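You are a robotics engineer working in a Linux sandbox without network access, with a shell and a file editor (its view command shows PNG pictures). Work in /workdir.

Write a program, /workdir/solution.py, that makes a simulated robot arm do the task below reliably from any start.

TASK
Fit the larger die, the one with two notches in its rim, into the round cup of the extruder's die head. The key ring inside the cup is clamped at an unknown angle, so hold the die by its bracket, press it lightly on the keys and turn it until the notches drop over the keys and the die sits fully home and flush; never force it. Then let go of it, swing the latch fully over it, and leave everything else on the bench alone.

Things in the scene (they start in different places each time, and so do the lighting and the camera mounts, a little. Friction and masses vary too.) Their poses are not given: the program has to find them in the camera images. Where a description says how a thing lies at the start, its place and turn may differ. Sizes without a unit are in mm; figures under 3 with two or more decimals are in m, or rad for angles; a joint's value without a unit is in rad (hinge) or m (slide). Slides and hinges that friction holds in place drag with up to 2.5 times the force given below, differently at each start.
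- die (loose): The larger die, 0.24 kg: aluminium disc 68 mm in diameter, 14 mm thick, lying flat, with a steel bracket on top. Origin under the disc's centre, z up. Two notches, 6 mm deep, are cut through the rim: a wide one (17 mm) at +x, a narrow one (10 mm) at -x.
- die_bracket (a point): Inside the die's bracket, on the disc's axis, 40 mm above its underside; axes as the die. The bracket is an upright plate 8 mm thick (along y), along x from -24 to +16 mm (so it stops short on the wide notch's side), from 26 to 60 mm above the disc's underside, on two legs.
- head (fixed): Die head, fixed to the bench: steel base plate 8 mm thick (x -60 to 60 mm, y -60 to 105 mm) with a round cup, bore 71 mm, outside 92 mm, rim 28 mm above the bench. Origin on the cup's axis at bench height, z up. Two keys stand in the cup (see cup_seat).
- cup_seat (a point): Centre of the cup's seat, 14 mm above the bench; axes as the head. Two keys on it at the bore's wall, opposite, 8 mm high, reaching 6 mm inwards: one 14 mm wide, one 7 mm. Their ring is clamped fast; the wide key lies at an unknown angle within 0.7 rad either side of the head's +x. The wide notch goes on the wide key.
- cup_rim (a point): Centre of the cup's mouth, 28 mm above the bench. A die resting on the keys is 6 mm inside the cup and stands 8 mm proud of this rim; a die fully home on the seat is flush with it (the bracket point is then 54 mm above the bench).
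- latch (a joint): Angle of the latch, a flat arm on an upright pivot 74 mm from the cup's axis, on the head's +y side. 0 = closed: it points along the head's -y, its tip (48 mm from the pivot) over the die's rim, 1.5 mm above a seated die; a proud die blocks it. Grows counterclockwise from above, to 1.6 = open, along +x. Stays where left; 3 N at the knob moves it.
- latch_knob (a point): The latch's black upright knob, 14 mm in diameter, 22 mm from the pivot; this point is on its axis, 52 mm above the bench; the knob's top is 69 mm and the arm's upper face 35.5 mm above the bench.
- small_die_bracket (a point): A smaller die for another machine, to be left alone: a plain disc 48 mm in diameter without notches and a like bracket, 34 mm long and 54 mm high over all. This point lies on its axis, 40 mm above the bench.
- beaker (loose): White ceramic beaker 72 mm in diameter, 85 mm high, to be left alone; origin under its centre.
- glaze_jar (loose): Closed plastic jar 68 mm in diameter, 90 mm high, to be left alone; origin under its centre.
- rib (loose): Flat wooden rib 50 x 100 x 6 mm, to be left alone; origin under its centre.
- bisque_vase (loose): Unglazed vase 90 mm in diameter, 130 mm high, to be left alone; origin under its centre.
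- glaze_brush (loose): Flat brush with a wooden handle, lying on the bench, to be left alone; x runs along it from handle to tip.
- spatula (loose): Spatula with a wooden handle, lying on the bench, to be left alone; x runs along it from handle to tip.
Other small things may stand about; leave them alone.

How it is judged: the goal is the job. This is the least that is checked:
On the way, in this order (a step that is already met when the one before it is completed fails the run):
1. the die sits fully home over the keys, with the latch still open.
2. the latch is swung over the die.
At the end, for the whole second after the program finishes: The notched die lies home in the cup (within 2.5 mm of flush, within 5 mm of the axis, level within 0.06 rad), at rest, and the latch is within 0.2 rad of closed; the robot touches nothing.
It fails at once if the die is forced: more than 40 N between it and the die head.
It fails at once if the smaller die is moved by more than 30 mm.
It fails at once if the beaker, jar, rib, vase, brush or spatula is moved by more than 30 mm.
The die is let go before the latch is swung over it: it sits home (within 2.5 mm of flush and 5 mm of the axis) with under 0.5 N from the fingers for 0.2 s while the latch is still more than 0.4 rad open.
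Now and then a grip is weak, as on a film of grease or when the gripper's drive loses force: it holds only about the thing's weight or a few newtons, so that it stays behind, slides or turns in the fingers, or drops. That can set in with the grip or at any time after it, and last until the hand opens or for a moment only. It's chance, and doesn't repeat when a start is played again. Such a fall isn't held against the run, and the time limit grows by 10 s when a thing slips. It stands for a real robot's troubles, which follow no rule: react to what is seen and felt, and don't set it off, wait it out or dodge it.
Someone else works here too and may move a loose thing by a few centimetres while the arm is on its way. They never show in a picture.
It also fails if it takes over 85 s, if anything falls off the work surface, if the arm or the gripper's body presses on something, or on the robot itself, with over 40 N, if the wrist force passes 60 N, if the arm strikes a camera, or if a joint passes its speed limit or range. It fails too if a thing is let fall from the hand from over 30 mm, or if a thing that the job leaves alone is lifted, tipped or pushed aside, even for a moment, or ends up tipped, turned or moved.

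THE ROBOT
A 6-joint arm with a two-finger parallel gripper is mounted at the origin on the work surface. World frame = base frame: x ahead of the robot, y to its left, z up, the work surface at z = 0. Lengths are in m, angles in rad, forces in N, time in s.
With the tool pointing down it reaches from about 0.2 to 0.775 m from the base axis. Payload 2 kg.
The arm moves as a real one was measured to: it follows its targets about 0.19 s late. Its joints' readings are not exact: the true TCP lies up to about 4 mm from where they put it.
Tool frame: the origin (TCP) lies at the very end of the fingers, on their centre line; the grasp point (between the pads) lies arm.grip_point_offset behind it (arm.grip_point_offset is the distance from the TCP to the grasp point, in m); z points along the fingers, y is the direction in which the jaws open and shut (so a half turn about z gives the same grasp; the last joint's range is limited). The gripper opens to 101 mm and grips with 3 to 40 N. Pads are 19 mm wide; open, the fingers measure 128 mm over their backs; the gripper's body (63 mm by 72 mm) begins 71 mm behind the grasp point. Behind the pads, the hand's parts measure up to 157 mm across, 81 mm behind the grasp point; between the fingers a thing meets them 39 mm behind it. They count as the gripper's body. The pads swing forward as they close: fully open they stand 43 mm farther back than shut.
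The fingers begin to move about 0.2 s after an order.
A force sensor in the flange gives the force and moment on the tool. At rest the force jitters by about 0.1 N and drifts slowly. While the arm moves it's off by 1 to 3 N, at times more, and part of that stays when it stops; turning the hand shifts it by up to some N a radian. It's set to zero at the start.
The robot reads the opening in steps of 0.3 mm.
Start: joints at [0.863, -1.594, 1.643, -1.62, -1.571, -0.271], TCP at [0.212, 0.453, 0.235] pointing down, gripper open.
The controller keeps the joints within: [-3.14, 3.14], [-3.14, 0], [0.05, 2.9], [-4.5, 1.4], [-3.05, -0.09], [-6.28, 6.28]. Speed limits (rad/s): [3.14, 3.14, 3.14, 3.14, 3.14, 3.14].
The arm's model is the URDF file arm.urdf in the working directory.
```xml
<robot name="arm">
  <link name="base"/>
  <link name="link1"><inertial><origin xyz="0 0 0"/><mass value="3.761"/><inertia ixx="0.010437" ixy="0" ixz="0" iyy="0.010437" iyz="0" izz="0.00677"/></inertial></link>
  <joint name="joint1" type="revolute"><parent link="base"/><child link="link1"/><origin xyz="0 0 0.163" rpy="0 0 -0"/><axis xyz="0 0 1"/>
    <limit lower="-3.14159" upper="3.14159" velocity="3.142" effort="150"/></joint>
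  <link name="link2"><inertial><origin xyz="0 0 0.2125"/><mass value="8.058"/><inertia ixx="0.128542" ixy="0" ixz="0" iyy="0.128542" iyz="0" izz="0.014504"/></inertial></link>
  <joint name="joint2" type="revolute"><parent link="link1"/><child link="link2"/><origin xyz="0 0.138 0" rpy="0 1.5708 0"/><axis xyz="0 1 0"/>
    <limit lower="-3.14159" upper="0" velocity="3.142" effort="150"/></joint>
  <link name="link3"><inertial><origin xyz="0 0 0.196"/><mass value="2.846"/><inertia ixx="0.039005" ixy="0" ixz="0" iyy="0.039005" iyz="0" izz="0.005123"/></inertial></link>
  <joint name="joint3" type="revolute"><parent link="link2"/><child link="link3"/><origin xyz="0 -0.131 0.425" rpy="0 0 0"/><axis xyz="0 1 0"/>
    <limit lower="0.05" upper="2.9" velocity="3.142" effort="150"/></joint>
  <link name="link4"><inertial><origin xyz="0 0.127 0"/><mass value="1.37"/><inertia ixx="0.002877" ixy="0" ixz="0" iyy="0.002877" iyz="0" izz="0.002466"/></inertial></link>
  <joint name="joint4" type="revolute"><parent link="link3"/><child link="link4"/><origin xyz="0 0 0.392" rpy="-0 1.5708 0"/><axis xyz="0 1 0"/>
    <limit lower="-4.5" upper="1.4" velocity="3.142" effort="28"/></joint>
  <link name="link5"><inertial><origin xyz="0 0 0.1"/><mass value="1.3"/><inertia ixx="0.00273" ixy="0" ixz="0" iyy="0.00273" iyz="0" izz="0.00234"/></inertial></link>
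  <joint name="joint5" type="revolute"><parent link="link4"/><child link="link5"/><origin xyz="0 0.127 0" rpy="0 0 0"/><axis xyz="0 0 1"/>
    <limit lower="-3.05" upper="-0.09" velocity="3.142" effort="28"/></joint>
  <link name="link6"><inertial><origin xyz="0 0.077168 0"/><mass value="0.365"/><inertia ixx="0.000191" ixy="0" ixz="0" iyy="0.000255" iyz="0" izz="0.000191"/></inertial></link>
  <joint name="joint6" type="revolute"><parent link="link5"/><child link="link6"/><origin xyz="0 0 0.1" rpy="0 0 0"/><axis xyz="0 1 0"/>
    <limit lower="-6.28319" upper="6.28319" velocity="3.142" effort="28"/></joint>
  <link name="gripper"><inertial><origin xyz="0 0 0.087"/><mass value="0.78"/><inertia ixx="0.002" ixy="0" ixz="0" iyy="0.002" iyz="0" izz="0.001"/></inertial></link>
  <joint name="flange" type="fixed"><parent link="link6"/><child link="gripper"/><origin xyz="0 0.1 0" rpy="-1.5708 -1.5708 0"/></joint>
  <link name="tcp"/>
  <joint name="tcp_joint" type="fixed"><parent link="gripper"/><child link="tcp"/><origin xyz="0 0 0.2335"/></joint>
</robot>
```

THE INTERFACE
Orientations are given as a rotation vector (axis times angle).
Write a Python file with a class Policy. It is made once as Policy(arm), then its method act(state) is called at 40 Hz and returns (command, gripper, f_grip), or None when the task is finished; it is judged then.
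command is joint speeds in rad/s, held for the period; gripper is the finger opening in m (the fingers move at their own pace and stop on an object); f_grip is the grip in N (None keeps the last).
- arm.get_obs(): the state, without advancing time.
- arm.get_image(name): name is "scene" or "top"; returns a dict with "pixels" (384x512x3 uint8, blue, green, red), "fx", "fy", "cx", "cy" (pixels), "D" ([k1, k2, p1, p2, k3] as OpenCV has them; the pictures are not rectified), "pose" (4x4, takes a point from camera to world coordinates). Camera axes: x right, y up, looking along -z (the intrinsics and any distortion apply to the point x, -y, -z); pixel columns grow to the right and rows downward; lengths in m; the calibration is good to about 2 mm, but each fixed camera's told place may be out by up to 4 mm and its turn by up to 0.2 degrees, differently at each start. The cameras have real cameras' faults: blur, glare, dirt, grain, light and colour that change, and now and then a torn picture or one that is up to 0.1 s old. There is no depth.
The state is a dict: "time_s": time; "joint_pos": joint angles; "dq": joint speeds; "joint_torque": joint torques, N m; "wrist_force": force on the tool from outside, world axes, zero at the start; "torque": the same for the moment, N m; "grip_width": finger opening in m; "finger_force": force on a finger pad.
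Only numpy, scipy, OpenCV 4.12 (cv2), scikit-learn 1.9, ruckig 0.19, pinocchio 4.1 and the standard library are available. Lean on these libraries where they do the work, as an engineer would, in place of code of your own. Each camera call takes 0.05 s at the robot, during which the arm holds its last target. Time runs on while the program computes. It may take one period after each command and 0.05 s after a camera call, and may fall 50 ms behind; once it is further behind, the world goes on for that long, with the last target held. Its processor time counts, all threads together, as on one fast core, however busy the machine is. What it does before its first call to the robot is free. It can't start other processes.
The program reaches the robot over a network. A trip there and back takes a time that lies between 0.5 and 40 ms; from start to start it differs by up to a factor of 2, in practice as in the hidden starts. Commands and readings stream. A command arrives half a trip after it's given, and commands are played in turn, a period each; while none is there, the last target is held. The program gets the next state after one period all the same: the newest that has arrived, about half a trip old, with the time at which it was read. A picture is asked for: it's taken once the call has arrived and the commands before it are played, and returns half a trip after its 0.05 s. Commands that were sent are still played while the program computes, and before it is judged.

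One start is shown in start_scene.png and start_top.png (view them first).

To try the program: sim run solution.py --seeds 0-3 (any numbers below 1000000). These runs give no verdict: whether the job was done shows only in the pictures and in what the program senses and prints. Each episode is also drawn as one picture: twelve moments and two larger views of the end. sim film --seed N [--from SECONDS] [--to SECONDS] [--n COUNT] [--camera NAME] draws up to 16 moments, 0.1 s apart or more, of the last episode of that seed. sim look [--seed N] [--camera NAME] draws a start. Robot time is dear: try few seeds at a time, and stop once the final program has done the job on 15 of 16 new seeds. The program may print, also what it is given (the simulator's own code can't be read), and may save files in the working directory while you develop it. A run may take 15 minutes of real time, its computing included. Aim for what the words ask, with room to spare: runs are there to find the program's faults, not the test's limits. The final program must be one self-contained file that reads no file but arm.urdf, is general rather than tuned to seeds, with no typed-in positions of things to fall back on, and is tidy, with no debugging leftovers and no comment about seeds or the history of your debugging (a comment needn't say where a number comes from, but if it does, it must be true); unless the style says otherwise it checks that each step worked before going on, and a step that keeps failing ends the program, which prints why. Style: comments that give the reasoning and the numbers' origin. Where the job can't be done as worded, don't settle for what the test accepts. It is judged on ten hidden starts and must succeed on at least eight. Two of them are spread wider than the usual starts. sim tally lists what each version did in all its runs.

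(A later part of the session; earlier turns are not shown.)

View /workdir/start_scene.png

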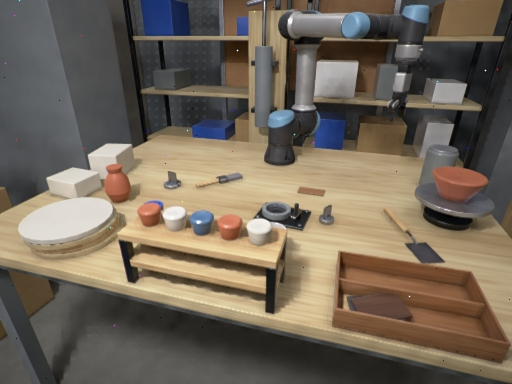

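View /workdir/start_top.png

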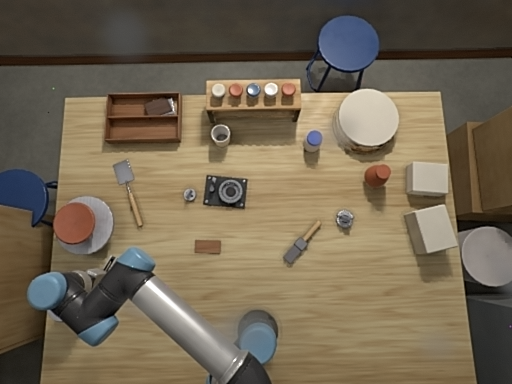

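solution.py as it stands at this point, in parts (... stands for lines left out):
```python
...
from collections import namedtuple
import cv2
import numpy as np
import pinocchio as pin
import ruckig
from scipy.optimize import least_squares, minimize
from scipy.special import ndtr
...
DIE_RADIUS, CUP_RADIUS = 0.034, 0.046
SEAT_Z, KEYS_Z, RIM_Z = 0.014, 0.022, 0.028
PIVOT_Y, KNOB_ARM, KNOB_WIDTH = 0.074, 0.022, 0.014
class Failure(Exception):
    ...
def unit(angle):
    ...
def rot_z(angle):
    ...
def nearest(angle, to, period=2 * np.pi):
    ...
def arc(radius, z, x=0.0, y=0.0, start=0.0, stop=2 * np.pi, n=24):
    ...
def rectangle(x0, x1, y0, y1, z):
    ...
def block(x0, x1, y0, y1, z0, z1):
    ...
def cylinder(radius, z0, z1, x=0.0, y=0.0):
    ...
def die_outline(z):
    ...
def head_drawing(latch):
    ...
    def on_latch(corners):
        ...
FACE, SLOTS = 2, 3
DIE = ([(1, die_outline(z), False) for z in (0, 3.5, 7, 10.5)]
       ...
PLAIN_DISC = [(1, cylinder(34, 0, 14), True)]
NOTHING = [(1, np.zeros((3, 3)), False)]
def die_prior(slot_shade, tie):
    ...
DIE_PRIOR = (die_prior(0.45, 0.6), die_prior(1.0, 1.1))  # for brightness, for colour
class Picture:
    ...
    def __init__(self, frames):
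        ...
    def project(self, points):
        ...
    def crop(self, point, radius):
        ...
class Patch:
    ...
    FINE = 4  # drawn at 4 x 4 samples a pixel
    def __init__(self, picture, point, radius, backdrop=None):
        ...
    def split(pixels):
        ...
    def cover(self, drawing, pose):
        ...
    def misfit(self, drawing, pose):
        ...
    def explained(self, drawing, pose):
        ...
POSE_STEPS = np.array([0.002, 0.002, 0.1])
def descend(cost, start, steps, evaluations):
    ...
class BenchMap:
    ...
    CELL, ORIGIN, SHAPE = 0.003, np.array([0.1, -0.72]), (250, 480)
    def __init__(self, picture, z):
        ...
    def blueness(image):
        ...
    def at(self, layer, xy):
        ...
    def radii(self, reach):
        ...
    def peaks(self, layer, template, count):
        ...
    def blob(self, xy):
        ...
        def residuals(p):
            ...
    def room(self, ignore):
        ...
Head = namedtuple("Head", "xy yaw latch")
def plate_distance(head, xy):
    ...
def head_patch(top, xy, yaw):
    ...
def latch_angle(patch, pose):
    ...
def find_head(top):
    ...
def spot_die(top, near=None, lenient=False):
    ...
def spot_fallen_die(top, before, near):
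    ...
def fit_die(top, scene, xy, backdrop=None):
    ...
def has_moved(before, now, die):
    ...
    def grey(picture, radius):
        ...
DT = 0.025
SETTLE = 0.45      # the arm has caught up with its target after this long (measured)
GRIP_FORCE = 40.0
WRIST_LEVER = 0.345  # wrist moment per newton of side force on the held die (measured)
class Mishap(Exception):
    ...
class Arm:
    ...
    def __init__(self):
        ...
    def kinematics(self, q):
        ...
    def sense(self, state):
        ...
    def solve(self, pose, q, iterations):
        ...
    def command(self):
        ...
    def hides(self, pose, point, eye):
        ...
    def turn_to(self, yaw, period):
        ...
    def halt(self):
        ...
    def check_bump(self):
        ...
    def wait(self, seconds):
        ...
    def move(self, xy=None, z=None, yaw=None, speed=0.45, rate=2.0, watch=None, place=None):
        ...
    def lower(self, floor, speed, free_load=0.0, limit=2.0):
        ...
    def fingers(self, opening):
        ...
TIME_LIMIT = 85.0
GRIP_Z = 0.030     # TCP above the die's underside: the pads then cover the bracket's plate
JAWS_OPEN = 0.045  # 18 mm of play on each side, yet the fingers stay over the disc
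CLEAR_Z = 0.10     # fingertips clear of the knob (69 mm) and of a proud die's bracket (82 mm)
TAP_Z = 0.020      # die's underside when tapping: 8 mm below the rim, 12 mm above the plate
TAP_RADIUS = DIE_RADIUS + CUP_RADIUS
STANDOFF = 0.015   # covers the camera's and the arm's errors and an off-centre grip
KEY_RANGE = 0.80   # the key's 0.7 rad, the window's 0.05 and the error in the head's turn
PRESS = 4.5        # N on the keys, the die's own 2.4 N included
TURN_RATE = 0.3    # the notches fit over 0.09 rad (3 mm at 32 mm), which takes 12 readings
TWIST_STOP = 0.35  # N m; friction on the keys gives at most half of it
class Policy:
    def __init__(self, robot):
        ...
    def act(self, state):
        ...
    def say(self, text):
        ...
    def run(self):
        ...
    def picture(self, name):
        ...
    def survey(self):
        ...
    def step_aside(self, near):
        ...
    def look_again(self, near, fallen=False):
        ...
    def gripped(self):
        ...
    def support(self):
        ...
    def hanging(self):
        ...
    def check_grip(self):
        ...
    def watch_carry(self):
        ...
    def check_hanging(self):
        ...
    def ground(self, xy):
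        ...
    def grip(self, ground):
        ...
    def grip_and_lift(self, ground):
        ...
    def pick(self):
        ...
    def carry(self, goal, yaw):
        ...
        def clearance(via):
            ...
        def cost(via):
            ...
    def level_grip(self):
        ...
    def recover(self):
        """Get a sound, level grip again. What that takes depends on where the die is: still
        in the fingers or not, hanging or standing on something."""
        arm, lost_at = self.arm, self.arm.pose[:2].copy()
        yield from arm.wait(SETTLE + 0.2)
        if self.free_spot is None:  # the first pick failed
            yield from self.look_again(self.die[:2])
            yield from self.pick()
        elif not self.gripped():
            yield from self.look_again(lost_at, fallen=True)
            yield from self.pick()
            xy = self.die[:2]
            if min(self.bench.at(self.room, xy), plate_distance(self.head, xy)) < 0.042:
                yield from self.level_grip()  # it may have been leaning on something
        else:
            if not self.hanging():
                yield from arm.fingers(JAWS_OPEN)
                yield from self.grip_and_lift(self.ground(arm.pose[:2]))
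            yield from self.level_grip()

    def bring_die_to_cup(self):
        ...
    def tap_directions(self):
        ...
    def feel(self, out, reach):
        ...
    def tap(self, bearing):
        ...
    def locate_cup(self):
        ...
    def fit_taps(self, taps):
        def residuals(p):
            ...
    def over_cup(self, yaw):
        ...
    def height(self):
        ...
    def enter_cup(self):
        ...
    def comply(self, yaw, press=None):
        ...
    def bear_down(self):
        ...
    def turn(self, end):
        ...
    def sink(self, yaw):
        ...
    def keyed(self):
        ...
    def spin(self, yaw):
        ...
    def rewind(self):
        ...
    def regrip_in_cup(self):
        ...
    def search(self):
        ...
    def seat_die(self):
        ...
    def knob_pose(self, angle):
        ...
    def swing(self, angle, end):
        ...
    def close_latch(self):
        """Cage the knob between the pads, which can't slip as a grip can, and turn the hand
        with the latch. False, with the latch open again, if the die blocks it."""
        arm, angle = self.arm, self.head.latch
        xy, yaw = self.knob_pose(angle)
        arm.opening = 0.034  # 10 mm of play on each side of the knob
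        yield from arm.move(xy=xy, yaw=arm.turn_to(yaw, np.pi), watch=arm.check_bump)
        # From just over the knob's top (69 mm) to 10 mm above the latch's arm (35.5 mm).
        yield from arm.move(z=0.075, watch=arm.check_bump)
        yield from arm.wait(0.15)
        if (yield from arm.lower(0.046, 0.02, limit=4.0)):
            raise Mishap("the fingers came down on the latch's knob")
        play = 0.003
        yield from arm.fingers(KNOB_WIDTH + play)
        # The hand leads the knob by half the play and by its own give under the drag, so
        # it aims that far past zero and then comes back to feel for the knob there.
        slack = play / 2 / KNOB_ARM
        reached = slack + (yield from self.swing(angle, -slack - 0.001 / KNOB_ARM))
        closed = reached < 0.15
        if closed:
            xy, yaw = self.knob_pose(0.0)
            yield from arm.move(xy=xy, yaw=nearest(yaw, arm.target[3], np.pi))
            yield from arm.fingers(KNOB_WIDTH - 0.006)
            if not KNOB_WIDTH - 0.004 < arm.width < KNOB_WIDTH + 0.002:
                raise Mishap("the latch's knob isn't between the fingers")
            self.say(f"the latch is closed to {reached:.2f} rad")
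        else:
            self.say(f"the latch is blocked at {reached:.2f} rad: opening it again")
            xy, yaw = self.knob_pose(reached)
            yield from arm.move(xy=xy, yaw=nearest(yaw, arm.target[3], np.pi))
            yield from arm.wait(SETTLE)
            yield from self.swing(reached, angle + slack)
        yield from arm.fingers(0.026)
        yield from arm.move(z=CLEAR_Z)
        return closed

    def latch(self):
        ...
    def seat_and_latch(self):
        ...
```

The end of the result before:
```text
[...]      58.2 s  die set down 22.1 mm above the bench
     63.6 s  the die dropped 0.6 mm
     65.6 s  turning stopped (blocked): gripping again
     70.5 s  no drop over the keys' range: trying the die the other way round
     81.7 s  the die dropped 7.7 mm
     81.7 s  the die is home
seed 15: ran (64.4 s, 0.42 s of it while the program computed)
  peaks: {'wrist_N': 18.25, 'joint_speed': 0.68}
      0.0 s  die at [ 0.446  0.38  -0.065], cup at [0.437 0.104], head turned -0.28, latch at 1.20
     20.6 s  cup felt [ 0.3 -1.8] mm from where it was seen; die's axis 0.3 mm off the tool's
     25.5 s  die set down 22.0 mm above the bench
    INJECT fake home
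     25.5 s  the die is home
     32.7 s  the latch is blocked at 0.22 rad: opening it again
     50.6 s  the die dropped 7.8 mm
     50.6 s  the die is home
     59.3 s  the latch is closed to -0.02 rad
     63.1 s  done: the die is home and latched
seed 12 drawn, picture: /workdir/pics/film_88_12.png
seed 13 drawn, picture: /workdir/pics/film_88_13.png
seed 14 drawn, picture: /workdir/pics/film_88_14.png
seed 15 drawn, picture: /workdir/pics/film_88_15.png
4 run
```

```bash
cd /workdir; python - <<'E'
t=open('src/c_task.py').read()
t=t.replace('''            yield from self.look_again(lost_at, fallen=True)
''','''            held_yaw = arm.pose[3] + self.half_turn
            yield from self.look_again(lost_at, fallen=True)
            # A short fall turns it little, and its ends are hard to tell apart in clutter.
            if abs(np.sin(self.die[2] - held_yaw)) < 0.6:
                self.die[2] = nearest(self.die[2], held_yaw, np.pi)
''')
t=t.replace("closed = reached < 0.15","closed = reached < 0.12  # a proud die stops it at over 0.2 (measured)")
open('src/c_task.py','w').write(t)
E
cat src/a_vision.py src/b_arm.py src/c_task.py > solution.py; sed -n '/^class Policy/,$p' solution.py; awk 'length>100{print FILENAME": "FNR}' solution.py
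```

```text
class Policy:
    def __init__(self, robot):
        self.robot, self.arm = robot, Arm()
        self.program = self.run()

    def act(self, state):
        self.time = state["time_s"]
        self.arm.sense(state)
        try:
            next(self.program)
        except StopIteration:
            return None
        return self.arm.command()

    def say(self, text):
        print(f"{self.time:5.1f} s  {text}")

    def run(self):
        try:
            yield from self.survey()
            yield from self.bring_die_to_cup()
            yield from self.seat_and_latch()
            self.say("done: the die is home and latched")
        except (Failure, Mishap) as why:
            self.say(f"giving up: {why}")
            yield from self.arm.wait(SETTLE)

    # ------------------------------------------------------------------ looking

    def picture(self, name):
        return Picture([self.robot.get_image(name) for _ in range(3)])

    def survey(self):
        arm = self.arm
        for attempt in range(3):
            top = self.picture("top")
            self.head, spot = find_head(top), spot_die(top, lenient=attempt > 0)
            if self.head is not None and spot is not None:
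                break
            # The arm may be hiding something: swing it further aside.
            yield from arm.move(xy=rot_z(0.3)[:2, :2] @ arm.target[:2] * 0.85, z=0.3)
            yield from arm.wait(SETTLE)
        else:
            raise Failure("can't see the " + ("die head" if self.head is None else "larger die"))
        self.first_top, self.scene = top, self.picture("scene")
        self.die = fit_die(top, self.scene, spot)
        self.bench = BenchMap(top, 0.01)
        self.room = self.bench.room((np.linalg.norm(self.bench.xy - spot, axis=2) < 0.055)
                                    | (plate_distance(self.head, self.bench.xy) < 0.015))
        self.free_spot = None  # a place known to be clear, to put the die down on
        self.say(f"die at {self.die.round(3)}, cup at {self.head.xy.round(3)}, "
                 f"head turned {self.head.yaw:.2f}, latch at {self.head.latch:.2f}")

    def step_aside(self, near):
        """Rise, and move just far enough for the top camera to see the point `near`."""
        arm = self.arm
        yield from arm.move(z=max(arm.target[2], 0.17))  # above the tallest thing, the vase
        places = [near + reach * unit(a) for reach in (0.15, 0.22, 0.3, 0.4)
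                  for a in np.arange(0, 2 * np.pi, np.pi / 6)]
        # Keep to the part of the bench where the loose things are: the rest is furnished.
        places = [xy for xy in places if 0.3 < np.linalg.norm(xy) < 0.7 and abs(xy[1]) < 0.45
                  and xy[0] > 0.15]
        aside = next((xy for xy in places if not arm.hides(
            np.r_[xy, arm.target[2:]], np.r_[near, 0.0], self.first_top.position)), places[-1])
        yield from arm.move(xy=aside, watch=arm.check_bump)
        yield from arm.wait(SETTLE)

    def look_again(self, near, fallen=False):
        """Find the die anew, close to `near`."""
        yield from self.arm.fingers(JAWS_OPEN)
        yield from self.step_aside(near)
        for _ in range(2):
            top, self.scene = self.picture("top"), self.picture("scene")
            spot, backdrop = spot_die(top), None
            if spot is None:
                spot = spot_die(top, near, lenient=True)
            if spot is None and fallen:
                spot, backdrop = spot_fallen_die(top, self.first_top, near), self.first_top
            if spot is not None:
                break
        else:
            raise Failure("can't find the die again")
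        self.die = fit_die(top, self.scene, spot, backdrop)
        self.say(f"die now at {self.die.round(3)}")

    # ------------------------------------------------------------------ holding

    def gripped(self):
        """The 8 mm bracket reads about 7 mm between the soft pads."""
        return 0.005 < self.arm.width < 0.0095

    def support(self):
        """The upward force on the held die from whatever it touches."""
        return self.arm.load[2] - self.hanging_load

    def hanging(self):
        return self.gripped() and self.support() < 1.2  # half its weight

    def check_grip(self):
        if not self.gripped():
            raise Mishap("the die has left the fingers")

    def watch_carry(self):
        self.arm.check_bump()
        self.check_grip()

    def check_hanging(self):
        """To be called with the arm at rest, or nearly."""
        for _ in range(12):
            if self.hanging():
                return
            yield
        raise Mishap("the die's weight has gone")

    def ground(self, xy):
        """Rough height of what a die at `xy` would be lying on."""
        if np.linalg.norm(xy - self.head.xy) < CUP_RADIUS:
            return KEYS_Z
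        return np.interp(plate_distance(self.head, xy), [0, DIE_RADIUS], [0.008, 0])

    def grip(self, ground):
        """With open jaws round or over the bracket of a die lying at height `ground`, go
        down and take hold."""
        arm = self.arm
        if arm.target[2] < ground + GRIP_Z:
            yield from arm.move(z=ground + GRIP_Z)
        elif (yield from arm.lower(ground + GRIP_Z, 0.02, limit=4.0)):
            raise Mishap("the fingers came down on something")
        yield from arm.fingers(0.0)
        if not self.gripped():
            raise Mishap(f"the jaws closed to {1000 * arm.width:.0f} mm, not on the bracket")
        self.grip_z = arm.pose[2] - ground  # the arm's own error in height cancels out

    def grip_and_lift(self, ground):
        arm = self.arm
        for _ in range(3):
            yield from self.grip(ground)
            yield from arm.move(z=arm.target[2] + 0.010)
            yield from arm.wait(0.65)
            if self.gripped() and arm.load[2] < -1.4:  # it weighs about 2.4 N
                self.hanging_load = arm.load[2]
                return
            self.say("the die stayed behind: gripping again")
            yield from arm.fingers(JAWS_OPEN)
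        raise Mishap("can't lift the die")

    def pick(self):
        """Pick the die up from where it was last seen."""
        arm = self.arm
        arm.opening = JAWS_OPEN
        doubts = 2
        while True:
            ground, seen = self.ground(self.die[:2]), self.die[:2]
            yield from arm.move(xy=seen, z=ground + 0.11, watch=arm.check_bump,
                                yaw=arm.turn_to(self.die[2], np.pi))
            yield from arm.move(z=ground + 0.088, watch=arm.check_bump)
            yield from arm.wait(0.2)
            # The arm now hides the die from above, but the scene camera still sees it.
            if not doubts or not has_moved(self.scene, self.picture("scene"), self.die):
                break
            self.say("the die seems to have been moved")
            yield from self.look_again(seen)
            # If it is where it was, the scene camera was fooled by the hand's shadow.
            doubts = doubts - 1 if np.linalg.norm(self.die[:2] - seen) > 0.005 else 0
        self.half_turn = nearest(0.0, self.die[2] - arm.target[3], np.pi)  # die's yaw less tool's
        yield from arm.move(z=ground + 0.068, watch=arm.check_bump)  # the bracket's top is at 60 mm
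        yield from arm.wait(0.15)
        yield from self.grip_and_lift(ground)

    def carry(self, goal, yaw):
        """Take the die to above `goal`. It goes low and round the other things if there is
        room, so that a fall would be short and on to the bare bench; else over them."""
        arm = self.arm
        start = arm.target[:2].copy()

        def clearance(via):
            line = np.vstack([np.linspace(start, via, 20), np.linspace(via, goal, 20)])
            hub = self.head.xy + PIVOT_Y * unit(self.head.yaw + np.pi / 2)
            ends = np.minimum(np.linalg.norm(line - start, axis=1), np.linalg.norm(line - goal, axis=1))
            things = self.bench.at(self.room, line) + 0.015 * (ends < 0.03)
            return min(things.min(), np.linalg.norm(line - hub, axis=1).min() - 0.03,
                       np.linalg.norm(line - self.head.xy, axis=1).min() - 0.025) - DIE_RADIUS

        def cost(via):
            length = np.linalg.norm(via - start) + np.linalg.norm(goal - via)
            return length + 0.05 * (via is not goal) - 10 * min(clearance(via), 0.025)
        middle = (start + goal) / 2
        vias = [middle + [x, y] for x in np.linspace(-0.2, 0.12, 9) for y in (-0.08, 0, 0.08)]
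        via = min([goal] + [v for v in vias if 0.25 < np.linalg.norm(v) < 0.72], key=cost)
        low = clearance(via) > 0.012
        yield from arm.move(z=self.grip_z + (0.042 if low else 0.105), watch=self.check_grip)
        if low and via is not goal:
            yield from arm.move(xy=via, yaw=(arm.target[3] + yaw) / 2, speed=0.3,
                                watch=self.watch_carry)
        yield from arm.move(xy=goal, yaw=yaw, speed=0.3, watch=self.watch_carry)
        yield from arm.move(z=self.grip_z + 0.036, watch=self.watch_carry)
        yield from arm.wait(0.3)

    def level_grip(self):
        """A die that has slipped may hang askew: stand it on the bench and grip it afresh."""
        arm = self.arm
        yield from self.carry(self.free_spot, arm.target[3])
        if not (yield from arm.lower(self.grip_z - 0.015, 0.02, self.hanging_load)):
            raise Mishap("the die never met the bench")
        yield from arm.fingers(JAWS_OPEN)
        yield from self.grip_and_lift(0.0)

    def recover(self):
        """Get a sound, level grip again. What that takes depends on where the die is: still
        in the fingers or not, hanging or standing on something."""
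        arm, lost_at = self.arm, self.arm.pose[:2].copy()
        yield from arm.wait(SETTLE + 0.2)
        if self.free_spot is None:  # the first pick failed
            yield from self.look_again(self.die[:2])
            yield from self.pick()
        elif not self.gripped():
            held_yaw = arm.pose[3] + self.half_turn
            yield from self.look_again(lost_at, fallen=True)
            # A short fall turns it little, and its ends are hard to tell apart in clutter.
            if abs(np.sin(self.die[2] - held_yaw)) < 0.6:
                self.die[2] = nearest(self.die[2], held_yaw, np.pi)
            yield from self.pick()
            xy = self.die[:2]
            if min(self.bench.at(self.room, xy), plate_distance(self.head, xy)) < 0.042:
                yield from self.level_grip()  # it may have been leaning on something
        else:
            if not self.hanging():
                yield from arm.fingers(JAWS_OPEN)
                yield from self.grip_and_lift(self.ground(arm.pose[:2]))
            yield from self.level_grip()

    def bring_die_to_cup(self):
        """Ends with the die held in the cup's mouth."""
        for attempt in range(6):
            try:
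                yield from (self.recover() if attempt else self.pick())
                if self.free_spot is None:
                    self.free_spot = self.arm.target[:2].copy()
                yield from self.locate_cup()
                yield from self.enter_cup()
                return
            except Mishap as why:
                self.say(why)
                self.arm.halt()
        raise Failure("the die keeps going astray on the way to the cup")

    # ---------------------------------------------------------- finding the cup

    def tap_directions(self):
        """Two bearings from the cup's axis, ideally a right angle apart, with the most room
        for the die between them. The latch takes up the head's +y side."""
        here = self.arm.target[:2]
        options = []
        for span in (np.pi / 2, np.pi / 3):
            for first in self.head.yaw + np.arange(2.4, 2 * np.pi - span + 0.01, 0.1):
                bearings = np.linspace(first, first + span, 7)
                points = self.head.xy + (TAP_RADIUS + STANDOFF) * unit(bearings).T
                room = min(self.bench.at(self.room, points).min() - DIE_RADIUS, 0.035)
                for a in (0, -1):
                    way = np.linalg.norm(points[a] - here) + np.linalg.norm(points, axis=1).max()
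                    options.append((room + 0.03 * span - 0.03 * way, bearings[a], bearings[-1 - a]))
        return max(options)[1:]

    def feel(self, out, reach):
        """Move the hanging die against the direction `out`, by `reach` at most. Returns the
        tool's pose where it met something firm, or None if it didn't or the grip gave way."""
        arm = self.arm
        yield from self.check_hanging()
        zero, start, contact = arm.wrist[3:5].copy(), arm.target[:2].copy(), None
        while (start - arm.pose[:2]) @ out < reach:
            arm.target[:2] -= 0.012 * DT * out
            yield
            self.watch_carry()
            # The wrist's moment is far quieter than its force (0.05 N against 0.5 N).
            moment = arm.wrist[3:5] - zero
            push = np.array([-moment[1], moment[0]]) @ out / WRIST_LEVER
            if push < 0.8:
                zero, contact = zero + 0.03 * moment, None
            elif contact is None:
                # Pads and contact give by 0.1 mm a newton (measured).
                contact = arm.pose + np.r_[0.0001 * push * out, 0, 0]
            elif (contact - arm.pose)[:2] @ out > 0.0015:
                break  # a firm grip builds up 3 N within 0.4 mm
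            if push > 3.0:
                arm.target[:2] = contact[:2] + 0.001 * out
                return contact
        yield from arm.move(xy=start)
        return None

    def tap(self, bearing):
        """Touch the cup's outside with the die, coming from this bearing."""
        contact = yield from self.feel(unit(bearing), 2.3 * STANDOFF)
        if contact is None:
            raise Mishap("the die didn't meet the cup firmly")
        return contact

    def locate_cup(self):
        """Find the cup's axis and `offset`, the die's axis from the tool's along the bracket
        (the jaws centre it the other way). At each tap the two axes are TAP_RADIUS apart.
        The bracket is held 45 degrees or more off the line of the tap, which keeps the
        notches off the cup, and turned between two taps, which reveals the offset."""
        arm, cup = self.arm, self.head.xy
        first, last = self.tap_directions()
        sense = np.sign(last - first)
        yaw = nearest(first + sense * np.pi / 4,
                      np.clip(arm.target[3], -1.3, 1.3), np.pi)
        turned = yaw + sense * np.pi / 2
        yield from self.carry(cup + (TAP_RADIUS + STANDOFF) * unit(first), yaw)
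        if (yield from arm.lower(self.grip_z + TAP_Z, 0.014, self.hanging_load, limit=3.0)):
            raise Mishap("the die came down on something beside the cup")
        taps = [(yield from self.tap(first))]

        clear = taps[0][:2] + STANDOFF * unit(first)
        yield from arm.move(xy=clear, watch=self.check_grip)
        yield from arm.move(yaw=turned, watch=self.watch_carry)
        yield from arm.wait(0.3)
        taps.append((yield from self.tap(first)))

        # Two taps give the offset and the cup's place along the first bearing.
        cup, offset = self.fit_taps(taps)
        shift = offset * unit(turned)
        yield from arm.move(xy=taps[1][:2] + 0.020 * unit(first), watch=self.check_grip)
        middle, standoff = (first + last) / 2, TAP_RADIUS + 0.012
        yield from arm.move(xy=cup - shift + (standoff + 0.005) * unit(middle), watch=self.watch_carry)
        yield from arm.move(xy=cup - shift + standoff * unit(last), watch=self.watch_carry)
        yield from arm.wait(0.3)
        taps.append((yield from self.tap(last)))
        yield from arm.move(xy=taps[2][:2] + 0.005 * unit(last), watch=self.check_grip)

        self.cup, self.offset = self.fit_taps(taps)
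        self.say(f"cup felt {(1000 * (self.cup - self.head.xy)).round(1)} mm from where it was "
                 f"seen; die's axis {1000 * self.offset:.1f} mm off the tool's")
        if np.linalg.norm(self.cup - self.head.xy) > 0.016:
            raise Mishap("touch and sight disagree on where the cup is")

    def fit_taps(self, taps):
        def residuals(p):
            gaps = [np.linalg.norm(t[:2] + p[2] * unit(t[3]) - self.head.xy - p[:2]) for t in taps]
            return np.r_[np.array(gaps) - TAP_RADIUS, 0.01 * p]  # the picture settles the rest
        p = least_squares(residuals, np.zeros(3), x_scale=0.01, gtol=None).x
        return self.head.xy + p[:2], p[2]

    # ------------------------------------------------------------------ seating

    def over_cup(self, yaw):
        """Where the TCP must be, at this yaw, for the die to be on the cup's axis."""
        return self.cup - self.offset * unit(yaw)

    def height(self):
        return self.arm.pose[2] - self.grip_z

    def enter_cup(self):
        """Set the die down in the cup, turned to the nearer end of the keys' range."""
        arm = self.arm
        self.keys_yaw = arm.turn_to(self.head.yaw - self.half_turn, 2 * np.pi)
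        self.sense = 1 if arm.target[3] < self.keys_yaw else -1
        yaw = self.keys_yaw - self.sense * KEY_RANGE
        yield from arm.move(z=self.grip_z + RIM_Z + 0.008, watch=self.check_grip)
        yield from arm.wait(SETTLE)
        yield from self.check_hanging()
        yield from arm.move(xy=self.over_cup(yaw), yaw=yaw, speed=0.12, watch=self.watch_carry)
        yield from arm.wait(0.3)
        yield from self.check_hanging()
        if not (yield from arm.lower(self.grip_z + KEYS_Z + 0.002, 0.010, self.hanging_load)):
            yield from arm.lower(self.grip_z + SEAT_Z - 0.003, 0.005, self.hanging_load)
        self.say(f"die set down {1000 * self.height():.1f} mm above the bench")
        if self.height() < (KEYS_Z + RIM_Z) / 2:
            return
        # It is on the rim, or it has slid down in the fingers and the height misleads. If it
        # is inside, the bore's wall stops it on both sides within the 3 mm of play.
        yield from arm.move(z=arm.target[2] + 0.0015)
        for side in (1, -1):
            yield from arm.wait(0.3)
            if (yield from self.feel(side * unit(yaw), 0.004)) is None:
                raise Mishap("the die didn't enter the cup")
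        yield from arm.move(xy=self.over_cup(yaw))
        yield from arm.lower(arm.target[2] - 0.004, 0.005, self.hanging_load)

    def comply(self, yaw, press=None):
        """One step of holding the die in the cup: at this yaw, yielding to the wall and, if
        asked, bearing down with `press` newtons. With the arm's stiffness (5 to 13 N/mm,
        measured) these gains settle in about a second, which its lag allows."""
        arm = self.arm
        side = arm.load[:2]
        self.cup = self.cup + 0.0003 * DT * side * max(0.0, 1 - 1.5 / (np.linalg.norm(side) + 1e-9))
        arm.target[:2], arm.target[3] = self.over_cup(yaw), yaw
        if press is not None:
            arm.target[2] += 0.00015 * DT * np.clip(self.support() - press, -8, 20)

    def bear_down(self):
        """Build up the light press. False if the die doesn't take it."""
        steady = 0
        for _ in range(80):
            self.comply(self.arm.target[3], PRESS)
            yield
            steady = steady + 1 if abs(self.support() - PRESS) < 1.2 else 0
            if steady > 6:
                return True
        return False

    def turn(self, end):
        """Turn the pressed die towards the yaw `end`. Returns what stopped it."""
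        arm, rate, lag = self.arm, 0.0, 0.3
        while lag > 0:
            rate = min(TURN_RATE, rate + 1.0 * DT)
            step = np.clip(end - arm.target[3], -rate * DT, rate * DT)
            lag -= DT * (abs(step) < 1e-9)
            self.comply(arm.target[3] + step, PRESS)
            yield
            if not self.gripped() or self.arm.squeeze < GRIP_FORCE / 4:
                return "loose"
            if abs(arm.load[5]) > TWIST_STOP:
                return "blocked"
            if self.support() < 0.4 * PRESS:
                return "light"
        return "end"

    def sink(self, yaw):
        """Follow the die down at this yaw until it bears firmly. Returns how far it went."""
        arm, top = self.arm, self.arm.pose[2]
        for step in range(160):
            # Yield to a key's flank as well as to the wall.
            if step > 12:
                yaw += 0.3 * DT * (arm.load[5] - np.clip(arm.load[5], -0.04, 0.04))
            self.comply(yaw)
            if step > 4:
                arm.target[2] -= 0.005 * DT
            yield
            if step > 12 and self.support() > PRESS + 1.5 or top - arm.pose[2] > 0.012:
                break
        arm.target[2] = arm.pose[2] - 0.0002
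        return top - arm.pose[2]

    def keyed(self):
        """Whether a small twist is stopped both ways, as it is with the keys in the notches.
        If so the die is left pressed down midway between the stops. The twist goes backwards
        first, so that a search that then goes on skips nothing."""
        arm, start, zero, stops = self.arm, self.arm.pose[3], self.arm.wrist[5], []
        for sense in (-self.sense, self.sense):
            while sense * (zero - arm.wrist[5]) < TWIST_STOP:
                # The play is 0.09 rad, the pads give 0.03 and the arm lags by 0.04.
                if sense * (arm.target[3] - start) > 0.22:
                    yield from arm.wait(SETTLE)
                    return False
                self.comply(arm.target[3] + sense * 0.15 * DT, PRESS)
                yield
            stops.append(arm.pose[3])
            arm.target[3] = arm.pose[3]
        yield from self.spin(np.mean(stops))
        yield from self.sink(arm.target[3])
        return True

    def spin(self, yaw):
        """Turn the die briskly about its own axis."""
        yield from self.arm.move(yaw=yaw, rate=1.0, watch=self.arm.check_bump, place=self.over_cup)
        yield from self.arm.wait(SETTLE)

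    def rewind(self):
        """Take the die to the start of the keys' range, lifted off them but still in the bore."""
        arm = self.arm
        yield from arm.move(z=arm.target[2] + 0.002)
        yield from self.spin(self.keys_yaw - self.sense * KEY_RANGE)
        yield from arm.lower(self.grip_z + SEAT_Z - 0.003, 0.005, self.hanging_load)

    def regrip_in_cup(self):
        """Let the die settle by its own weight, on the keys or the seat, and take it again."""
        yield from self.arm.fingers(0.03)
        yield from self.grip(KEYS_Z)

    def search(self):
        """Turn the die over the keys' range until it drops home. True if it did."""
        arm = self.arm
        end = self.keys_yaw + self.sense * KEY_RANGE
        for _ in range(8):
            stop = (yield from self.turn(end)) if (yield from self.bear_down()) else "soft"
            if stop == "end":
                return False
            if stop == "light":
                # The notches have just cleared the keys: go on to near the window's middle.
                drop = yield from self.sink(arm.pose[3] + self.sense * 0.03)
                self.say(f"the die dropped {1000 * drop:.1f} mm")
                if abs(drop - (KEYS_Z - SEAT_Z)) < 0.0015 and self.gripped():
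                    return True
                if drop < 0.001:
                    continue
            # The grip slipped, or the die fell in by itself: start from a fresh grip.
            self.say(f"turning stopped ({stop}): gripping again")
            arm.target[3] = arm.pose[3] - self.sense * 0.01
            yield from self.regrip_in_cup()
            if (yield from self.keyed()):
                return True
        raise Failure("the die keeps slipping or sticking in the cup")

    def seat_die(self):
        if abs(self.height() - KEYS_Z) > 0.0012:  # it went straight in, or it hangs askew
            yield from self.regrip_in_cup()
            if (yield from self.keyed()):
                return
        for _ in range(4):
            if (yield from self.search()):
                return
            # Most likely the die's ends were mistaken for each other: try the other way round.
            self.say("no drop over the keys' range: trying the die the other way round")
            yield from self.regrip_in_cup()
            if abs(self.keys_yaw + self.sense * np.pi) > 4.0:
                self.sense *= -1
            self.keys_yaw += self.sense * np.pi
            yield from self.rewind()
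        raise Failure("the notches never dropped over the keys")

    # ----------------------------------------------------------------- latching

    def knob_pose(self, angle):
        """(xy, yaw) of the knob and the latch's arm. The felt cup places the pivot."""
        yaw = self.head.yaw + angle - np.pi / 2
        return self.cup + PIVOT_Y * unit(self.head.yaw + np.pi / 2) + KNOB_ARM * unit(yaw), yaw

    def swing(self, angle, end):
        """Lead the caged knob from `angle` to `end`, unless something stops the latch first.
        Returns the angle, about the pivot, that the hand got to."""
        arm, rate, lag = self.arm, 0.0, SETTLE
        zero, sense, drag = arm.target[3] - angle, np.sign(end - angle), 0.0
        while lag > 0:
            rate = min(0.7, rate + 2.0 * DT, 0.15 + 2 * abs(end - angle))
            step = np.clip(end - angle, -rate * DT, rate * DT)
            lag -= DT * (abs(step) < 1e-9)
            angle += step
            arm.target[:2], arm.target[3] = self.knob_pose(angle)[0], zero + angle
            yield
            # A proud die meets the latch below about 0.5 rad, where the latch would wedge it
            # hard. So learn the drag (7.5 N at most) before that and allow little more.
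            against = -sense * arm.load[:2] @ unit(self.head.yaw + angle)
            learning = angle > 0.55 or sense > 0
            if learning:
                drag = max(drag, against)
            if against > (14 if learning else drag + 4):
                break
        xy, yaw = self.knob_pose(angle)
        hand = arm.pose[:2] - xy + KNOB_ARM * unit(yaw)
        return angle + nearest(np.arctan2(hand[1], hand[0]) - yaw, 0.0)

    def close_latch(self):
        """Cage the knob between the pads, which can't slip as a grip can, and turn the hand
        with the latch. False, with the latch open again, if the die blocks it."""
        arm, angle = self.arm, self.head.latch
        xy, yaw = self.knob_pose(angle)
        arm.opening = 0.034  # 10 mm of play on each side of the knob
        yield from arm.move(xy=xy, yaw=arm.turn_to(yaw, np.pi), watch=arm.check_bump)
        # From just over the knob's top (69 mm) to 10 mm above the latch's arm (35.5 mm).
        yield from arm.move(z=0.075, watch=arm.check_bump)
        yield from arm.wait(0.15)
        if (yield from arm.lower(0.046, 0.02, limit=4.0)):
            raise Mishap("the fingers came down on the latch's knob")
        play = 0.003
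        yield from arm.fingers(KNOB_WIDTH + play)
        # The hand leads the knob by half the play and by its own give under the drag, so
        # it aims that far past zero and then comes back to feel for the knob there.
        slack = play / 2 / KNOB_ARM
        reached = slack + (yield from self.swing(angle, -slack - 0.001 / KNOB_ARM))
        closed = reached < 0.12  # a proud die stops it at over 0.2 (measured)
        if closed:
            xy, yaw = self.knob_pose(0.0)
            yield from arm.move(xy=xy, yaw=nearest(yaw, arm.target[3], np.pi))
            yield from arm.fingers(KNOB_WIDTH - 0.006)
            if not KNOB_WIDTH - 0.004 < arm.width < KNOB_WIDTH + 0.002:
                raise Mishap("the latch's knob isn't between the fingers")
            self.say(f"the latch is closed to {reached:.2f} rad")
        else:
            self.say(f"the latch is blocked at {reached:.2f} rad: opening it again")
            xy, yaw = self.knob_pose(reached)
            yield from arm.move(xy=xy, yaw=nearest(yaw, arm.target[3], np.pi))
            yield from arm.wait(SETTLE)
            yield from self.swing(reached, angle + slack)
        yield from arm.fingers(0.026)
        yield from arm.move(z=CLEAR_Z)
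        return closed

    def latch(self):
        for _ in range(3):
            try:
                return (yield from self.close_latch())
            except Mishap as why:
                self.say(why)
            yield from self.arm.fingers(0.026)
            yield from self.step_aside(self.head.xy)
            xy, yaw, _ = self.head
            angle = latch_angle(head_patch(self.picture("top"), xy, yaw), [*xy, yaw])
            self.head = self.head._replace(latch=angle)
        raise Failure("can't get hold of the latch's knob")

    def seat_and_latch(self):
        arm = self.arm
        for _ in range(2):
            yield from self.seat_die()
            self.say("the die is home")
            yaw = arm.target[3]
            yield from arm.fingers(0.034)
            if arm.width < 0.03:
                raise Failure("the fingers won't open")
            yield from arm.move(z=CLEAR_Z, watch=arm.check_bump)
            if (yield from self.latch()):
                if self.time < TIME_LIMIT - 5:
                    yield from self.step_aside(self.head.xy)
                yield from arm.wait(SETTLE)
                return
            yield from arm.move(xy=self.over_cup(yaw), yaw=yaw, watch=arm.check_bump)
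            yield from arm.move(z=KEYS_Z + 0.068, watch=arm.check_bump)
            yield from self.grip(KEYS_Z)
            if not (yield from self.keyed()):
                yield from self.rewind()
        raise Failure("the die stands proud and blocks the latch")
solution.py: 374
solution.py: 712
solution.py: 857
```

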